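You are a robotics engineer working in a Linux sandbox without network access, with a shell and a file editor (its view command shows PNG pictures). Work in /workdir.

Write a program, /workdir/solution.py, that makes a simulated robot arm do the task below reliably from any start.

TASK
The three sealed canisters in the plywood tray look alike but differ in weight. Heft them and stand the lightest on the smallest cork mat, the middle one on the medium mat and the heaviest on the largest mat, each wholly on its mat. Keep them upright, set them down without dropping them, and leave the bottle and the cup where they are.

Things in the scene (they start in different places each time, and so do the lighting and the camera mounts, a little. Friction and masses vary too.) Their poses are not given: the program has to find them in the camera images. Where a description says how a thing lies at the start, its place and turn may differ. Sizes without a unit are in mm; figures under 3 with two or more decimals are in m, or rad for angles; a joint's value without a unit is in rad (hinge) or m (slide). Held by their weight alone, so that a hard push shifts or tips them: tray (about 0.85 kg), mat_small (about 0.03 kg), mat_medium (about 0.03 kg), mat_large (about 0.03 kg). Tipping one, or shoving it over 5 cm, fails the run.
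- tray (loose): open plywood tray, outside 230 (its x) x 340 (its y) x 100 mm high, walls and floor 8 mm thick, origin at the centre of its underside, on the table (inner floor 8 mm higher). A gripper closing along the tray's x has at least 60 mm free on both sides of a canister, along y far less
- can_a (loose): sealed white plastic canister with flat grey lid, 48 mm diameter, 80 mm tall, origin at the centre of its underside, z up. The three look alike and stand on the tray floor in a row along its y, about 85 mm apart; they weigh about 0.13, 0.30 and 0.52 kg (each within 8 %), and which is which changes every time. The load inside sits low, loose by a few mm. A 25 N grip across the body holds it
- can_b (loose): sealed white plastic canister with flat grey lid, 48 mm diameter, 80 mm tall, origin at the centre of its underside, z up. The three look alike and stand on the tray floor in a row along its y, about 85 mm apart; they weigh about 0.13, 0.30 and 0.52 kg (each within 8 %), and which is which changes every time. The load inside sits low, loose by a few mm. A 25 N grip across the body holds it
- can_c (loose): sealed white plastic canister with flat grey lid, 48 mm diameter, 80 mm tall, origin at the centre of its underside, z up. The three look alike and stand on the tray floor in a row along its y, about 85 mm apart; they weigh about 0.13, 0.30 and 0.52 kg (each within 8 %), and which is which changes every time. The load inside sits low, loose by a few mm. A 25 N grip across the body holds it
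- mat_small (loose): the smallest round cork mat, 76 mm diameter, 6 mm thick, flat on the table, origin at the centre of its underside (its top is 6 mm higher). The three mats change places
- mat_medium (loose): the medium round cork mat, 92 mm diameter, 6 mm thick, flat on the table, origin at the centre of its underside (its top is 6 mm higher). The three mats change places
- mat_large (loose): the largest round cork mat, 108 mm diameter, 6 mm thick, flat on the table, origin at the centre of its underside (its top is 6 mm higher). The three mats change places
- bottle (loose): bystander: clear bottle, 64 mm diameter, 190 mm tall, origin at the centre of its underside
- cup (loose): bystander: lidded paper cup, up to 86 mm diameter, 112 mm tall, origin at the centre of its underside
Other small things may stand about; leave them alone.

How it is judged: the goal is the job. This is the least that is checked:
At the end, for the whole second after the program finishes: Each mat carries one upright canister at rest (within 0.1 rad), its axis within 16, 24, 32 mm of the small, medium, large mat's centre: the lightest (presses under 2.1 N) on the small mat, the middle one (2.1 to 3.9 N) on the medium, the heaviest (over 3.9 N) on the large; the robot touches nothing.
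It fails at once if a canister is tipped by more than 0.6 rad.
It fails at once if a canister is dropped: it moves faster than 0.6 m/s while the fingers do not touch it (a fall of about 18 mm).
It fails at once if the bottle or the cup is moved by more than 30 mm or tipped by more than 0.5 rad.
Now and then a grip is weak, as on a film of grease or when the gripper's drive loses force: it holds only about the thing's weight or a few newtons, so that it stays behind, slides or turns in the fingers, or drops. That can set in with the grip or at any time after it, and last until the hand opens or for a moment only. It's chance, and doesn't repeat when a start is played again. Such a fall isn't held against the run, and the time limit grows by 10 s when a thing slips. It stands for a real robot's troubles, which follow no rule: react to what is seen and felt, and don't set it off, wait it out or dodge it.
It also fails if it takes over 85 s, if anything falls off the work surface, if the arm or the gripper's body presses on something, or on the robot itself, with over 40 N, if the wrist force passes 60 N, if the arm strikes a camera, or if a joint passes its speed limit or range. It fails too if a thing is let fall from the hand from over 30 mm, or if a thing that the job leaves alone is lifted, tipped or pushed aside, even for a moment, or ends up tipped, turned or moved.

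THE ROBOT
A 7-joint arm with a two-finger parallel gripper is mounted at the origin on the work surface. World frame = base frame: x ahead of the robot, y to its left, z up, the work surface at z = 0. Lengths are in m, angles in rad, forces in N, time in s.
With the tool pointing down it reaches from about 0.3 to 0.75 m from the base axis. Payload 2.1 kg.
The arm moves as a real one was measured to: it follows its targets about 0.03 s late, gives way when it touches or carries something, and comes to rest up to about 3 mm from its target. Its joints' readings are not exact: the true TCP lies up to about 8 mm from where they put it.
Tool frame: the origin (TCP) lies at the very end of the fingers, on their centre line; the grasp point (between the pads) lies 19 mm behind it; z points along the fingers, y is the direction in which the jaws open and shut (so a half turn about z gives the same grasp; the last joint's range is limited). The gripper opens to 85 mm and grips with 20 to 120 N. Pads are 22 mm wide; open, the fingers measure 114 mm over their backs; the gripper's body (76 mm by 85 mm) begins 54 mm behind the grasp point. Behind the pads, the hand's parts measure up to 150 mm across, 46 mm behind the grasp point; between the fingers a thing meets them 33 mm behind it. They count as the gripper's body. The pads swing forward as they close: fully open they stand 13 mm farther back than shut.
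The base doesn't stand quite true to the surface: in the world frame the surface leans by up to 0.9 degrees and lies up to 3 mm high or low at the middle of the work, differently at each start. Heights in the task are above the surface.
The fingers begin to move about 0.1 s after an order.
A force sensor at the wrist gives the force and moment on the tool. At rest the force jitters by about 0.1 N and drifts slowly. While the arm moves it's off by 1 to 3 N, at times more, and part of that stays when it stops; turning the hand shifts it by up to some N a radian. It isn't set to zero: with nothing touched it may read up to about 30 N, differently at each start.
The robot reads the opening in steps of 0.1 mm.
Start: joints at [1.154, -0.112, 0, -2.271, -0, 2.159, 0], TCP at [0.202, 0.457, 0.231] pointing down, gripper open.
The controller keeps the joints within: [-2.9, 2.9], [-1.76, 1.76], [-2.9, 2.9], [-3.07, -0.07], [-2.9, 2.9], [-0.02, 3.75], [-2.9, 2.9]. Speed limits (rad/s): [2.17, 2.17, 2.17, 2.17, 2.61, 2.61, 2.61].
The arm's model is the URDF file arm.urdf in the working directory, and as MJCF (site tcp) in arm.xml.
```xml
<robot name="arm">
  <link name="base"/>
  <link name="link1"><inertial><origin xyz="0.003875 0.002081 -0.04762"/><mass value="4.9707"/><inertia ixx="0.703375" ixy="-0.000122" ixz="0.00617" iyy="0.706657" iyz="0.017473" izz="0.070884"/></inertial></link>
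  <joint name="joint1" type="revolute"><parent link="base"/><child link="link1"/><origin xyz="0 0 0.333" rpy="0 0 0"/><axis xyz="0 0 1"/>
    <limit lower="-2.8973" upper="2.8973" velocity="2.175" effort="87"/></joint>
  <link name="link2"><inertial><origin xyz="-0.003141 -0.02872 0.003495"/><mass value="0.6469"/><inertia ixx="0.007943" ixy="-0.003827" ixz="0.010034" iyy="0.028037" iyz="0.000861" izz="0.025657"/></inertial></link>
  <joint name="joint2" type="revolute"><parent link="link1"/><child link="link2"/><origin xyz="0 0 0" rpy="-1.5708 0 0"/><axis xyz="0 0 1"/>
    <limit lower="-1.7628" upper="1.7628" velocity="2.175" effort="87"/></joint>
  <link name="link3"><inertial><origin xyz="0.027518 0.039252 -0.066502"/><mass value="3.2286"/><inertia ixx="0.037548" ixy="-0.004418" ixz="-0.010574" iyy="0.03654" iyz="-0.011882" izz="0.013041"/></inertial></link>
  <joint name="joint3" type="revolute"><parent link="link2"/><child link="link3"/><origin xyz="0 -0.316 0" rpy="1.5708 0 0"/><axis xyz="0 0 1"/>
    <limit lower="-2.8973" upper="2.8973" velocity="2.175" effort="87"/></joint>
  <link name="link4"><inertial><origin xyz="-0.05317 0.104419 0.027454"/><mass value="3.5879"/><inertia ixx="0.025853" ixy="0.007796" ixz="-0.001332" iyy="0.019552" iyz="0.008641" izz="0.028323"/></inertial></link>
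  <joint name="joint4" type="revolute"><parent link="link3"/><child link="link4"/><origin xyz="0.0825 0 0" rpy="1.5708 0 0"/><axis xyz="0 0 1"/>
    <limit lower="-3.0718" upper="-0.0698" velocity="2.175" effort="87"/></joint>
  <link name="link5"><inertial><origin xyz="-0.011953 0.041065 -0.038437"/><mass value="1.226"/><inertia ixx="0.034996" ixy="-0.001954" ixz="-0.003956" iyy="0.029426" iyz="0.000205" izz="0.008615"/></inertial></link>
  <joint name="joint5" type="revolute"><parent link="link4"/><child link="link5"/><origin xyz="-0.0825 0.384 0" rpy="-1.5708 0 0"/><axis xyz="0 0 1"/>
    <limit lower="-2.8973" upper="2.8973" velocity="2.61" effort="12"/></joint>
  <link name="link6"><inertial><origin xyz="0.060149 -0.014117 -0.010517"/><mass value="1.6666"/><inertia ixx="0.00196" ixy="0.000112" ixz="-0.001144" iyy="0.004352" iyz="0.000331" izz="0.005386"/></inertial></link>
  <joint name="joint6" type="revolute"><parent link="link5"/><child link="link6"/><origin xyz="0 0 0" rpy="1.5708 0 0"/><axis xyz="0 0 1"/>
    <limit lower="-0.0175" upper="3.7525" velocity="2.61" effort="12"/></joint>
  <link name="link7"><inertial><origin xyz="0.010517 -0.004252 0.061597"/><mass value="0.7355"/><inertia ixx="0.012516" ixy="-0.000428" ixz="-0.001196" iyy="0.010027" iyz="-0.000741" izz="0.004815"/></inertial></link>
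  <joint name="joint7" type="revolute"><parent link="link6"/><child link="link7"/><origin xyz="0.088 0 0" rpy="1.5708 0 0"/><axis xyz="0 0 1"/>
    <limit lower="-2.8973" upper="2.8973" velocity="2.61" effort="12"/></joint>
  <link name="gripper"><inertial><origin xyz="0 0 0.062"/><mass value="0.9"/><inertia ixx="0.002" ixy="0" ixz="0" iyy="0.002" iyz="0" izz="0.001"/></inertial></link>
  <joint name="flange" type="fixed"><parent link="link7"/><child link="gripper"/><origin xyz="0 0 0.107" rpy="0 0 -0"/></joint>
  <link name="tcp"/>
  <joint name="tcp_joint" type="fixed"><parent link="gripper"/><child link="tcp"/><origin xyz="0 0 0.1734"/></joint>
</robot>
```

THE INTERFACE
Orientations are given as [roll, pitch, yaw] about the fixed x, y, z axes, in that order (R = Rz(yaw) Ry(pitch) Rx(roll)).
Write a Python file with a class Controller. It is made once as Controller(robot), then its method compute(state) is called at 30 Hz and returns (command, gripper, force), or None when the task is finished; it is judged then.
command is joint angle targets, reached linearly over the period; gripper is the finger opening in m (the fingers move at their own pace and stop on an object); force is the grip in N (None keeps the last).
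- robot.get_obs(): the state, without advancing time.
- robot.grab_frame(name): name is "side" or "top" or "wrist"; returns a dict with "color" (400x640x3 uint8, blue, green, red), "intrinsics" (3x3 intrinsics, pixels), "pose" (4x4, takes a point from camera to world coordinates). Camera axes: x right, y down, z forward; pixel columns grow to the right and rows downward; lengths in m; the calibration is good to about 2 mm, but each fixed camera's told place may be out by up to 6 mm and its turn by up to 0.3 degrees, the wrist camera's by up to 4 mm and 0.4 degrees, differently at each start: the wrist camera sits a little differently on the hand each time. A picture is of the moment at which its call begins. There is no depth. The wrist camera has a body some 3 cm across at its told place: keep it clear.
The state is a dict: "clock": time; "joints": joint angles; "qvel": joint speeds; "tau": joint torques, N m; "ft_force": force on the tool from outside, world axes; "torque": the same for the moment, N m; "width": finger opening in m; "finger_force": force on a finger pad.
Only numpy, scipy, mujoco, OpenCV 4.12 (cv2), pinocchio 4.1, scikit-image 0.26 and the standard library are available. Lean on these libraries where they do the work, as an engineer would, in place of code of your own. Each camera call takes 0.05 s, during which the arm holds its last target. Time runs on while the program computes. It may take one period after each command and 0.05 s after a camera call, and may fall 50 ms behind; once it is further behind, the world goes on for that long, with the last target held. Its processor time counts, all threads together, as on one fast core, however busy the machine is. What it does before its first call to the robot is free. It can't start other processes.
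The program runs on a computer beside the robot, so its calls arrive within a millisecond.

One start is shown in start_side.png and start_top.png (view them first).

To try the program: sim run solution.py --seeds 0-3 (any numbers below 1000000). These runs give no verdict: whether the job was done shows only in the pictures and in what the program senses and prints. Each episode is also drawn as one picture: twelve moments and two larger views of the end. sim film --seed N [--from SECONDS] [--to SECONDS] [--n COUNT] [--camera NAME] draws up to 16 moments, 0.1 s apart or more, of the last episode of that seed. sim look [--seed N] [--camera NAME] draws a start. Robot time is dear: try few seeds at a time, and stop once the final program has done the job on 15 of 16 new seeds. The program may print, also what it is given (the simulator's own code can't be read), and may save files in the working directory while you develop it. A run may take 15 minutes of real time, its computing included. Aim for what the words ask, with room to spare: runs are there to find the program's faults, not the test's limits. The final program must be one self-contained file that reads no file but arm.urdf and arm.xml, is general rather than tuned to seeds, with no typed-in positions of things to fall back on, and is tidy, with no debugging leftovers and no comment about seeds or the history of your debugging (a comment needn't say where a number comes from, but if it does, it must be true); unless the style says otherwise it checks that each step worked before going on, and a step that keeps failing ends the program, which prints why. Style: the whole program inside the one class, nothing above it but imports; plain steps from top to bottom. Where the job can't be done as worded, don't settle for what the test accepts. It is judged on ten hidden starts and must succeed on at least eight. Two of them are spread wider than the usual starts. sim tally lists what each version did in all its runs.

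View /workdir/start_side.png

View /workdir/start_top.png

```bash
cd /workdir; ls -la; cat arm.xml; sim --help; nproc
```

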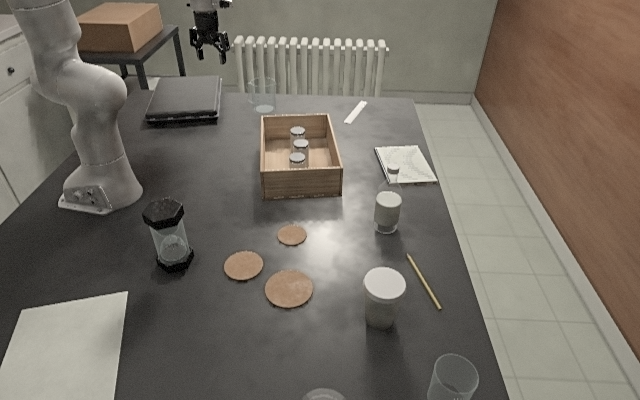

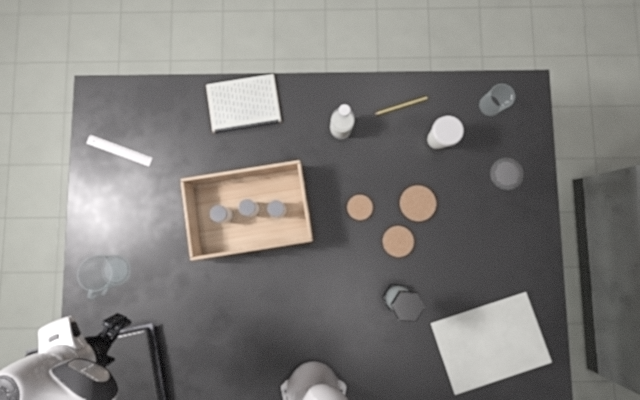

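```text
total 664
drwxr-xr-x  3 agent agent   4096 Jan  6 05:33 .
drwxr-xr-x 23 root  root    4096 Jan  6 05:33 ..
-rw-r--r--  1 agent agent   3563 Jan  1  1970 arm.urdf
-rw-r--r--  1 agent agent   2533 Jan  1  1970 arm.xml
drwxr-xr-x  2 agent agent   4096 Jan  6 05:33 pics
-rw-r--r--  1 agent agent 342076 Jan  1  1970 start_side.png
-rw-r--r--  1 agent agent 312725 Jan  1  1970 start_top.png
<mujoco model="arm">
  <compiler angle="radian" eulerseq="XYZ"/>
  <worldbody>
    <body name="link1" pos="0 0 0.333" euler="0 0 0">
      <joint name="joint1" axis="0 0 1" range="-2.8973 2.8973" armature="0.123"/>
      <inertial pos="0.003875 0.002081 -0.04762" mass="4.9707" fullinertia="0.703375 0.706657 0.070884 -0.000122 0.00617 0.017473"/>
      <body name="link2" pos="0 0 0" euler="-1.5708 0 0">
        <joint name="joint2" axis="0 0 1" range="-1.7628 1.7628" armature="0.0255"/>
        <inertial pos="-0.003141 -0.02872 0.003495" mass="0.6469" fullinertia="0.007943 0.028037 0.025657 -0.003827 0.010034 0.000861"/>
        <body name="link3" pos="0 -0.316 0" euler="1.5708 0 0">
          <joint name="joint3" axis="0 0 1" range="-2.8973 2.8973" armature="0.111"/>
          <inertial pos="0.027518 0.039252 -0.066502" mass="3.2286" fullinertia="0.037548 0.03654 0.013041 -0.004418 -0.010574 -0.011882"/>
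          <body name="link4" pos="0.0825 0 0" euler="1.5708 0 0">
            <joint name="joint4" axis="0 0 1" range="-3.0718 -0.0698" armature="0.152"/>
            <inertial pos="-0.05317 0.104419 0.027454" mass="3.5879" fullinertia="0.025853 0.019552 0.028323 0.007796 -0.001332 0.008641"/>
            <body name="link5" pos="-0.0825 0.384 0" euler="-1.5708 0 0">
              <joint name="joint5" axis="0 0 1" range="-2.8973 2.8973" armature="0.0913"/>
              <inertial pos="-0.011953 0.041065 -0.038437" mass="1.226" fullinertia="0.034996 0.029426 0.008615 -0.001954 -0.003956 0.000205"/>
              <body name="link6" pos="0 0 0" euler="1.5708 0 0">
                <joint name="joint6" axis="0 0 1" range="-0.0175 3.7525" armature="0.111"/>
                <inertial pos="0.060149 -0.014117 -0.010517" mass="1.6666" fullinertia="0.00196 0.004352 0.005386 0.000112 -0.001144 0.000331"/>
                <body name="link7" pos="0.088 0 0" euler="1.5708 0 0">
                  <joint name="joint7" axis="0 0 1" range="-2.8973 2.8973" armature="0.0353"/>
                  <inertial pos="0.010517 -0.004252 0.061597" mass="0.7355" fullinertia="0.012516 0.010027 0.004815 -0.000428 -0.001196 -0.000741"/>
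                  <body name="gripper" pos="0 0 0.107" euler="0 0 -0">
                    <inertial pos="0 0 0.062" mass="0.9" diaginertia="0.002 0.002 0.001"/>
                    <site name="tcp" pos="0 0 0.1734"/>
                  </body>
                </body>
              </body>
            </body>
          </body>
        </body>
      </body>
    </body>
  </worldbody>
</mujoco>usage: sim [-h] {run,look,film,tally} ...

positional arguments:
  {run,look,film,tally}

options:
  -h, --help            show this help message and exit
4
```

```bash
cd /workdir; sim run --help; sim look --help; sim film --help; for s in 1 2 3; do sim look --seed $s; done; sim look --seed 1 --camera wrist; ls pics
```

```text
usage: sim run [-h] [--seeds SEEDS] [--film] program

positional arguments:
  program

options:
  -h, --help     show this help message and exit
  --seeds SEEDS
  --film
usage: sim look [-h] [--seed SEED] [--camera CAMERA]

options:
  -h, --help       show this help message and exit
  --seed SEED
  --camera CAMERA
usage: sim film [-h] [--seed SEED] [--from START] [--to STOP] [--n N]
                [--camera CAMERA]

options:
  -h, --help       show this help message and exit
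  --seed SEED
  --from START
  --to STOP
  --n N
  --camera CAMERA
picture: /workdir/pics/look_1.png
picture: /workdir/pics/look_2.png
picture: /workdir/pics/look_3.png
picture: /workdir/pics/look_4.png
look_1.png
look_2.png
look_3.png
look_4.png
```

View /workdir/pics/look_1.png

View /workdir/pics/look_2.png

View /workdir/pics/look_4.png

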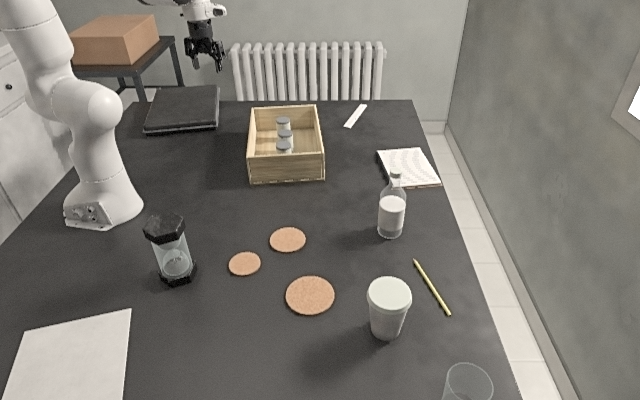

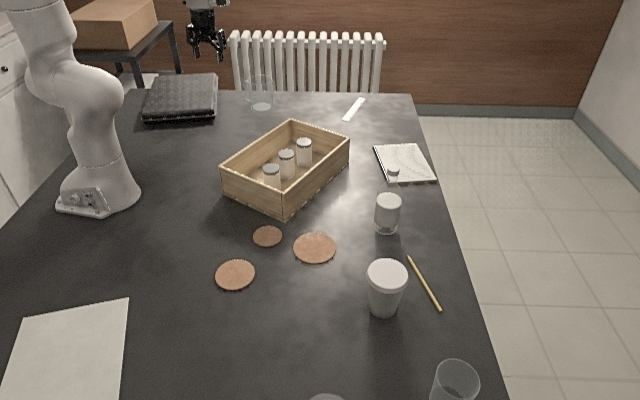

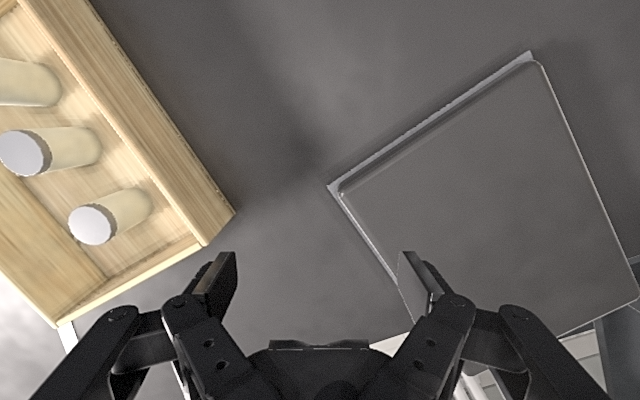

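```bash
cd /workdir; for s in 1 2 3 4 5 6 7 8 9 10 11 12; do sim look --seed $s --camera top; done >/dev/null; python3 -c "
import cv2,numpy as np
im=[cv2.imread(f'pics/look_{i}.png') for i in range(5,17)]
cv2.imwrite('m.png',np.vstack([np.hstack(im[i:i+3]) for i in range(0,12,3)]))"
mkdir -p d; cat > p0.py <<'E'
import numpy as np, pickle, time, mujoco
class Controller:
    def __init__(s, r):
        s.r=r
    def compute(s, st):
        d={n:s.r.grab_frame(n) for n in ('top','side','wrist')}
        d['st']=st
        np.set_printoptions(precision=4,suppress=True)
        print(st)
        m=mujoco.MjModel.from_xml_path('arm.xml');D=mujoco.MjData(m);D.qpos[:]=st['joints'];mujoco.mj_kinematics(m,D)
        T=np.eye(4);T[:3,:3]=D.site_xmat[0].reshape(3,3);T[:3,3]=D.site_xpos[0]
        print(T)
        for n in ('top','side','wrist'): print(n,d[n]['intrinsics'],d[n]['pose'],sep='\n')
        print(np.linalg.inv(T)@d['wrist']['pose'])
        pickle.dump(d,open(f'd/s{time.time():.3f}.pkl','wb'))
E
sim run p0.py --seeds 0; ls d
```

View /workdir/m.png

```text
seed 0: ran (1.45 s)
  peaks (forces smoothed over 0.04 s; joint_speed as a share of its limit): {'wrist_N': 0.03, 'joint_speed': 0.0}
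  printed:
    {'clock': 0.0, 'joints': array([ 1.154 , -0.1126,  0.    , -2.2731, -0.    ,  2.1587,  0.    ]), 'qvel': array([-0.0006, -0.0004, -0.0005,  0.0007,  0.0007,  0.0004, -0.0002]), 'tau': array([ -0.1125, -26.5371,  -0.2215,  23.205 ,   0.5762,   2.7267,
            -0.0574]), 'ft_force': array([  4.9293,   9.4017, -15.7433]), 'torque': array([ 0.234 , -0.2884, -0.1002]), 'finger_force': 0.0, 'width': 0.08544500000000001}
    [[ 0.4048  0.9144 -0.0007  0.202 ]
     [ 0.9144 -0.4048 -0.0017  0.4563]
     [-0.0018  0.     -1.      0.2307]
     [ 0.      0.      0.      1.    ]]
    top
    [[395.8824   0.     316.7024]
     [  0.     395.8824 195.5503]
     [  0.       0.       1.    ]]
    [[-0.0073 -0.9929  0.1191  0.4429]
     [-1.      0.008   0.0054 -0.0204]
     [-0.0064 -0.119  -0.9929  1.1754]
     [ 0.      0.      0.      1.    ]]
    side
    [[415.7094   0.     318.5574]
     [  0.     415.7094 197.0582]
     [  0.       0.       1.    ]]
    [[ 0.9989  0.0332 -0.0335  0.6183]
     [ 0.0466 -0.582   0.8118 -0.9359]
     [ 0.0074 -0.8125 -0.5829  0.7056]
     [ 0.      0.      0.      1.    ]]
    wrist
    [[275.4552   0.     315.0927]
     [  0.     275.4552 197.7635]
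     [  0.       0.       1.    ]]
    [[-0.9146  0.386   0.1203  0.1746]
     [ 0.4044  0.873   0.2729  0.3848]
     [ 0.0003  0.2982 -0.9545  0.3745]
     [ 0.      0.      0.      1.    ]]
    [[-0.0005  0.954   0.2999 -0.0767]
     [-1.     -0.0004 -0.0004  0.0039]
     [-0.0003 -0.2999  0.954  -0.1436]
     [ 0.      0.      0.      1.    ]]
1 run
s1799213634.377.pkl
```

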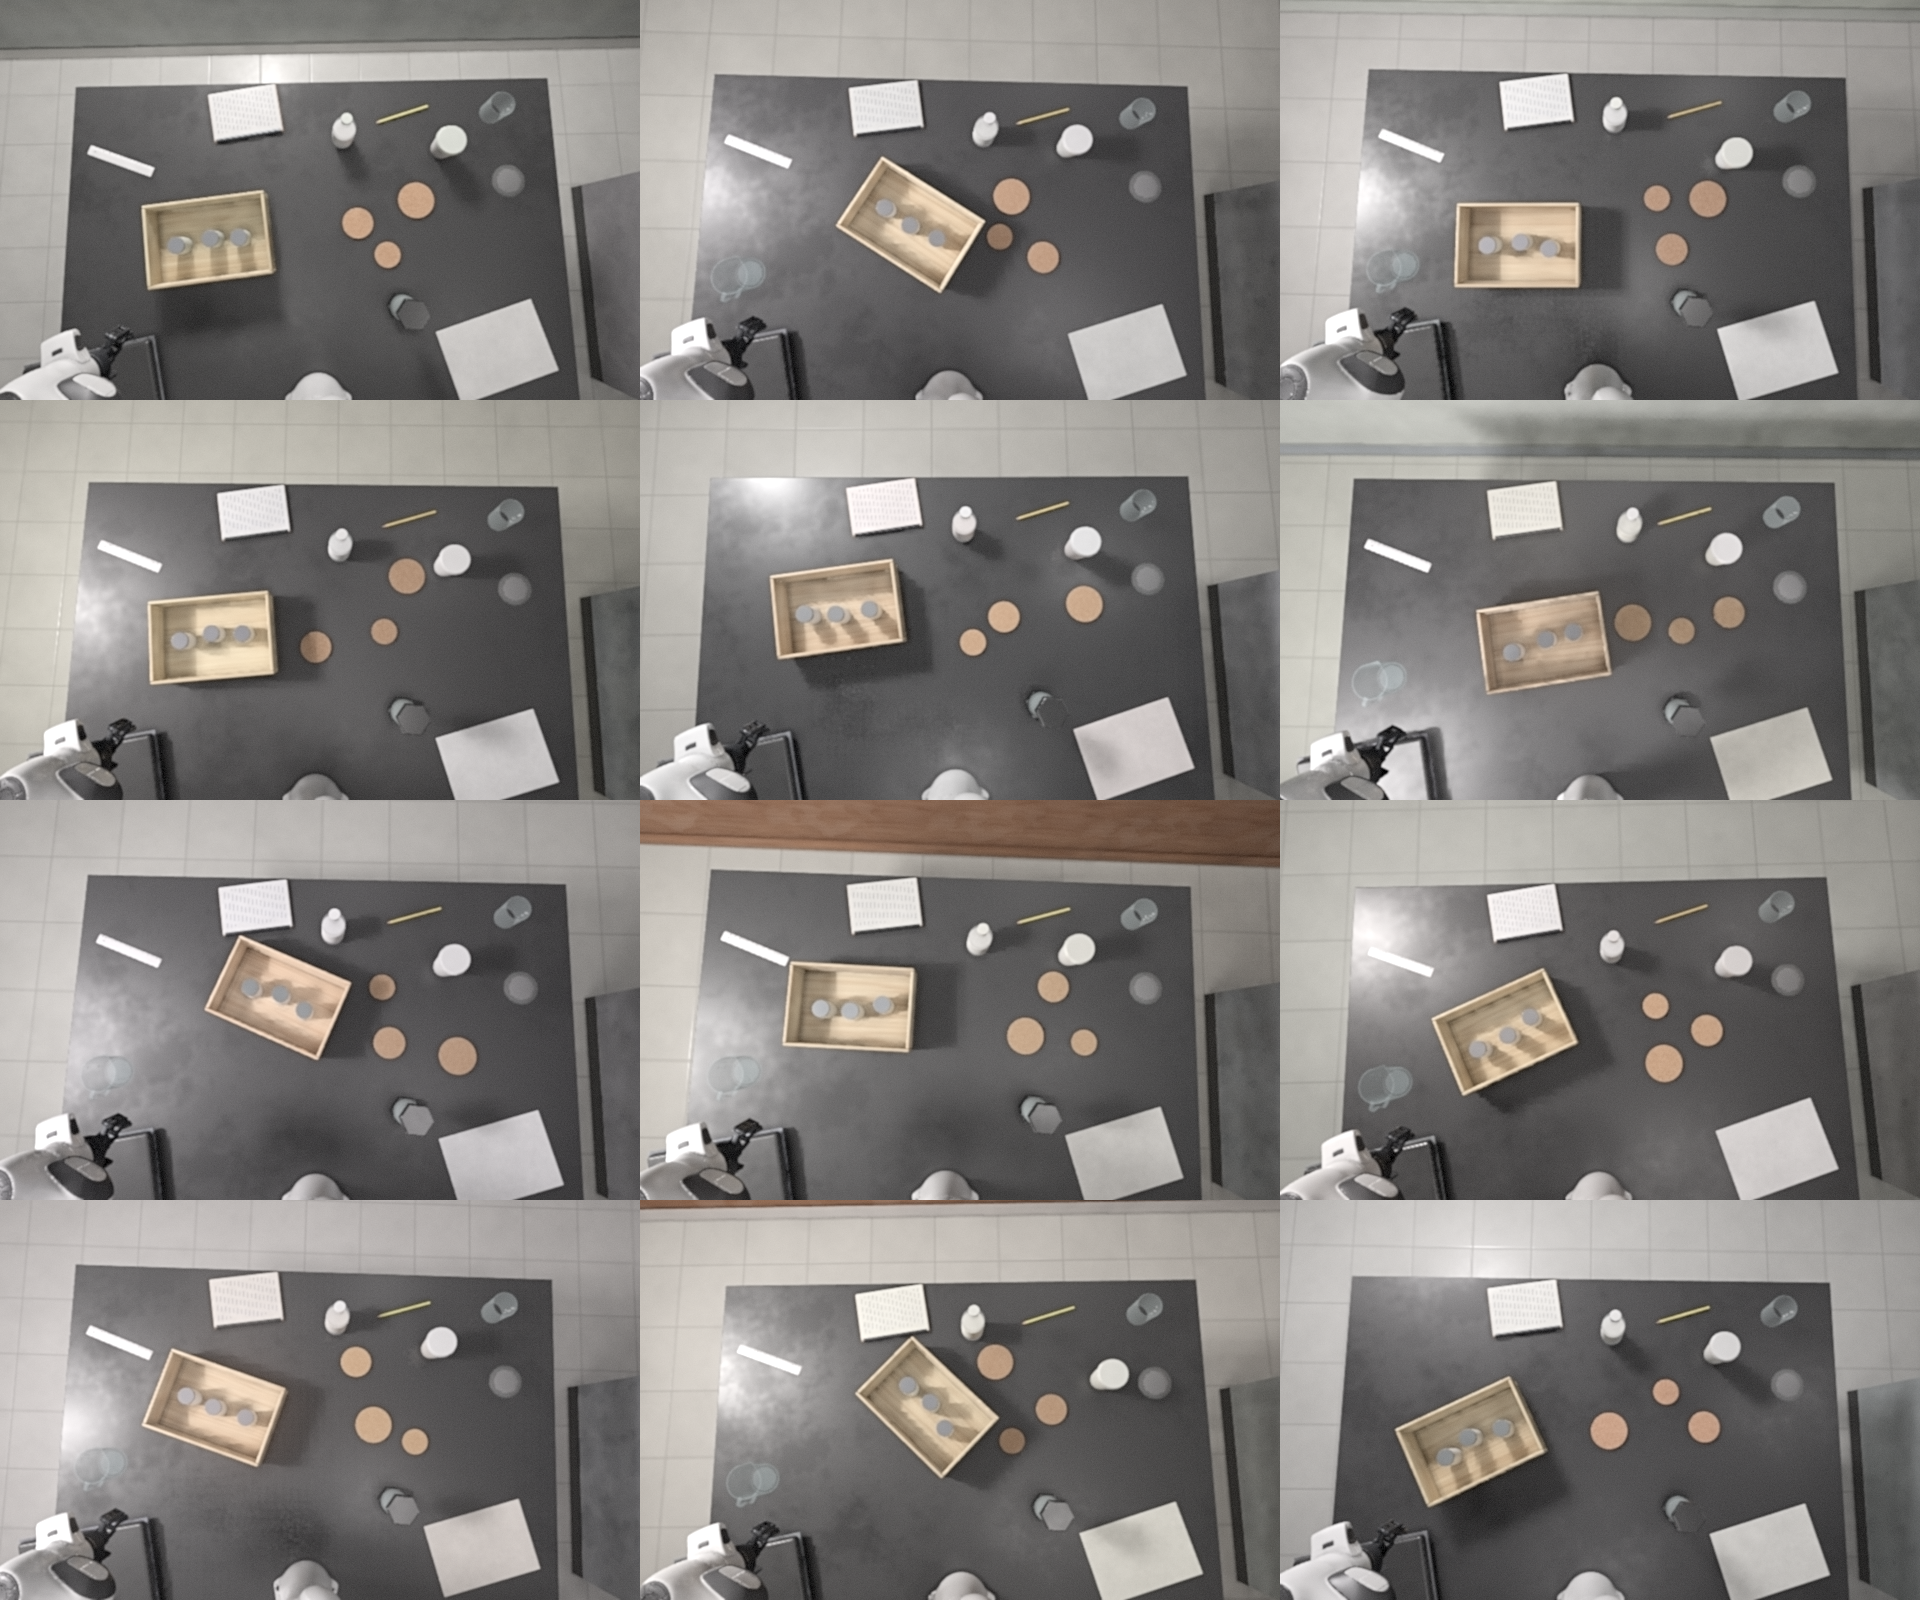

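```bash
cd /workdir; cat > base.py <<'E'
import cv2
import mujoco
import numpy as np
from scipy import ndimage
from scipy.optimize import least_squares
from scipy.spatial.transform import Rotation
import pickle,time

class Controller:
    DT=1/30
    def __init__(self, robot):
        self.robot=robot
        self.model=mujoco.MjModel.from_xml_path('arm.xml'); self.data=mujoco.MjData(self.model)
        self.steps=self.job(); self.q=None; self.opening=0.085; self.log=[]; self.frames=[]; self.tag=''
    def compute(self,state):
        self.state=state
        if self.q is None: self.q=np.array(state['joints'])
        self.log.append((self.tag,state,self.q.copy()))
        try: next(self.steps)
        except StopIteration:
            pickle.dump((self.log,self.frames),open(f'd/p{time.time():.0f}.pkl','wb')); return None
        return self.q,self.opening,40
    def fk(self,q):
        self.data.qpos[:]=q; mujoco.mj_kinematics(self.model,self.data); mujoco.mj_comPos(self.model,self.data)
        return self.data.site_xpos[0].copy(), self.data.site_xmat[0].reshape(3,3).copy()
    def ik(self,p,R):
        q=self.q.copy(); J=np.zeros((6,7))
        for _ in range(4):
            p0,R0=self.fk(q); mujoco.mj_jacSite(self.model,self.data,J[:3],J[3:],0)
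            e=np.r_[p-p0,Rotation.from_matrix(R@R0.T).as_rotvec()]
            free=[0,1,3,4,5,6]
            q[free]+=np.linalg.solve(J[:,free].T@J[:,free]+1e-5*np.eye(6),J[:,free].T@e)
        return q
    def move(self,p,yaw,T):
        p0,R0=self.fk(self.q); y0=np.arctan2(R0[1,0],R0[0,0]); n=int(T*30)
        for i in range(1,n+1):
            t=i/n; s=t**3*(10-15*t+6*t*t)
            self.q=self.ik(p0+s*(np.array(p)-p0),Rotation.from_euler('xyz',[np.pi,0,y0+s*(yaw-y0)]).as_matrix()); yield
    def wait(self,T):
        for _ in range(int(T*30)): yield
    def snap(self,n): self.frames.append((n,self.robot.grab_frame(n),self.state))
    def job(self):
        self.snap('top'); self.snap('side')
        yield from self.move([0.5,0.2,0.23],1.57,1.5); yield from self.wait(.4); self.snap('wrist')
        yield from self.move([0.5,-0.2,0.23],0.5,1.8); yield from self.wait(.4); self.snap('wrist')
        yield from self.move([0.5,-0.25,0.17],1.0,1.); yield from self.wait(.4); self.snap('wrist')
        yield from self.move([0.53,0.15,0.14],1.57,1.8); yield from self.wait(1); self.snap('wrist')
        for dz,T in ((.01,.4),(.01,1.2),(.03,.6),(.1,1)):
            for k in range(2):
                yield from self.move([0.53,0.15,0.14+dz],1.57,T); yield from self.wait(.8)
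                yield from self.move([0.53,0.15,0.14],1.57,T); yield from self.wait(.8)
        self.opening=0.048; yield from self.wait(1); self.snap('wrist')
        self.opening=0.0; yield from self.wait(1); self.snap('wrist')
E
sim run base.py --seeds 0; cat > v.py <<'E'
import pickle,glob,cv2,numpy as np
log,fr=pickle.load(open(sorted(glob.glob('d/p*.pkl'))[-1],'rb'))
im=[f[1]['color'] for f in fr[2:]]
cv2.imwrite('m.png',np.vstack([np.hstack(im[i:i+2]) for i in range(0,6,2)]))
E
python3 v.py; python3 -c "import matplotlib; print(matplotlib.__version__)"
```

View /workdir/m.png

```text
seed 0: ran (37.6 s)
  peaks (forces smoothed over 0.04 s; joint_speed as a share of its limit): {'wrist_N': 2.05, 'joint_speed': 0.6}
seed 0 drawn, picture: /workdir/pics/film_2_0.png
1 run
Traceback (most recent call last):
  File "<string>", line 1, in <module>
    import matplotlib; print(matplotlib.__version__)
    ^^^^^^^^^^^^^^^^^
ModuleNotFoundError: No module named 'matplotlib'
```

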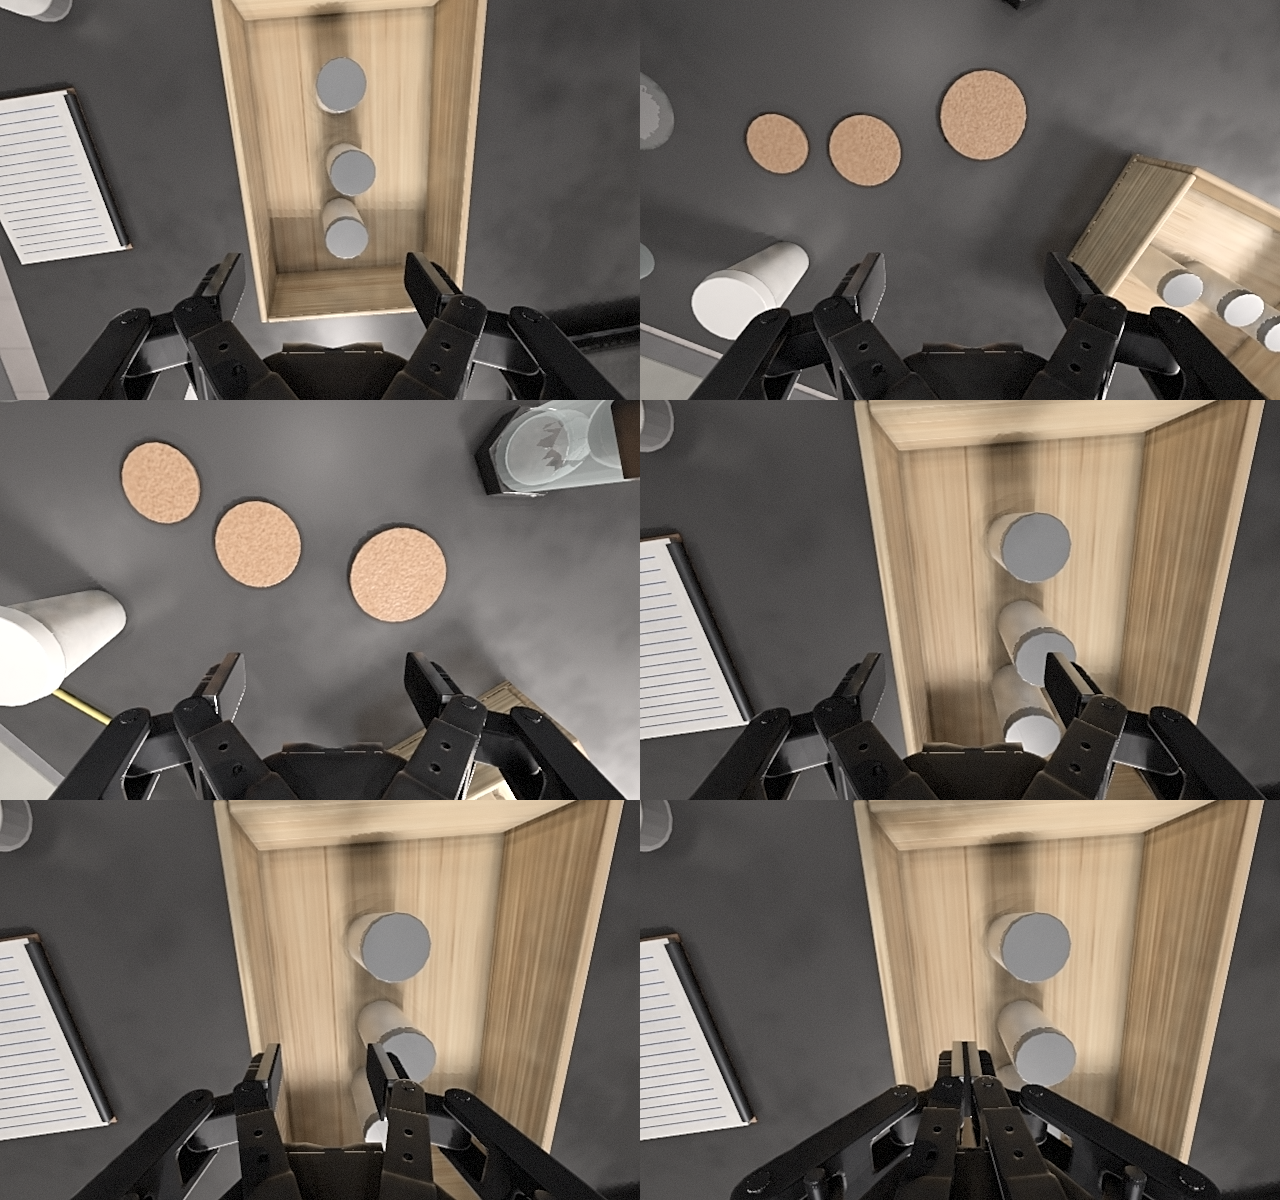

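```bash
cd /workdir; cat > plot.py <<'E'
import cv2,numpy as np
def plot(t,ys,names,fn='m.png',W=1800,H=220):
    out=[]
    for y,n in zip(ys,names):
        y=np.array(y,float).reshape(len(t),-1); im=np.full((H,W,3),255,np.uint8); lo,hi=y.min(),y.max()+1e-9
        X=lambda t_:60+(t_-t[0])/(t[-1]-t[0])*(W-70)
        for v in np.linspace(lo,hi,6):
            r=int(H-15-(v-lo)/(hi-lo)*(H-30)); cv2.line(im,(60,r),(W,r),(220,)*3); cv2.putText(im,f'{v:.3f}',(0,r),0,.4,(0,0,0))
        for s in range(int(t[0])+1,int(t[-1])+1):
            cv2.line(im,(int(X(s)),0),(int(X(s)),H),(235,)*3); cv2.putText(im,str(s),(int(X(s)),H-2),0,.35,(0,0,0))
        for k in range(y.shape[1]):
            cv2.polylines(im,[np.c_[X(t),H-15-(y[:,k]-lo)/(hi-lo)*(H-30)].astype(np.int32)],0,[(0,0,220),(0,150,0),(220,0,0)][k%3],1,cv2.LINE_AA)
        cv2.putText(im,n,(70,14),0,.5,(0,0,0)); out.append(im)
    cv2.imwrite(fn,np.vstack(out))
E
cat > v.py <<'E'
import pickle,glob,cv2,numpy as np
from plot import plot
from base import Controller
c=Controller(None)
log,fr=pickle.load(open(sorted(glob.glob('d/p*.pkl'))[-1],'rb'))
g=lambda k:np.array([l[1][k] for l in log])
t=g('clock');F=g('ft_force');P=np.array([c.fk(q)[0] for q in g('joints')]);C=np.array([c.fk(l[2])[0] for l in log])
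plot(t,[P[:,2],np.clip(P-C,-.005,.005),F[:,2],F[:,:2]-F[0,:2],g('torque')-g('torque')[0],g('width')],['z','err','Fz','Fxy','M','w'])
for n,f,s in fr[2:]:
    p,R=c.fk(s['joints']);T=np.eye(4);T[:3,:3]=R;T[:3,3]=p;print((np.linalg.inv(T)@f['pose'])[:3,3])
E
python3 v.py
```

View /workdir/m.png

```text
[-0.07670099  0.0038786  -0.14359564]
[-0.0767017   0.00387894 -0.14359512]
[-0.07670179  0.00387731 -0.14359299]
[-0.07670376  0.00387777 -0.14359264]
[-0.0767008   0.00387709 -0.14359311]
[-0.07670039  0.00387755 -0.14359407]
```

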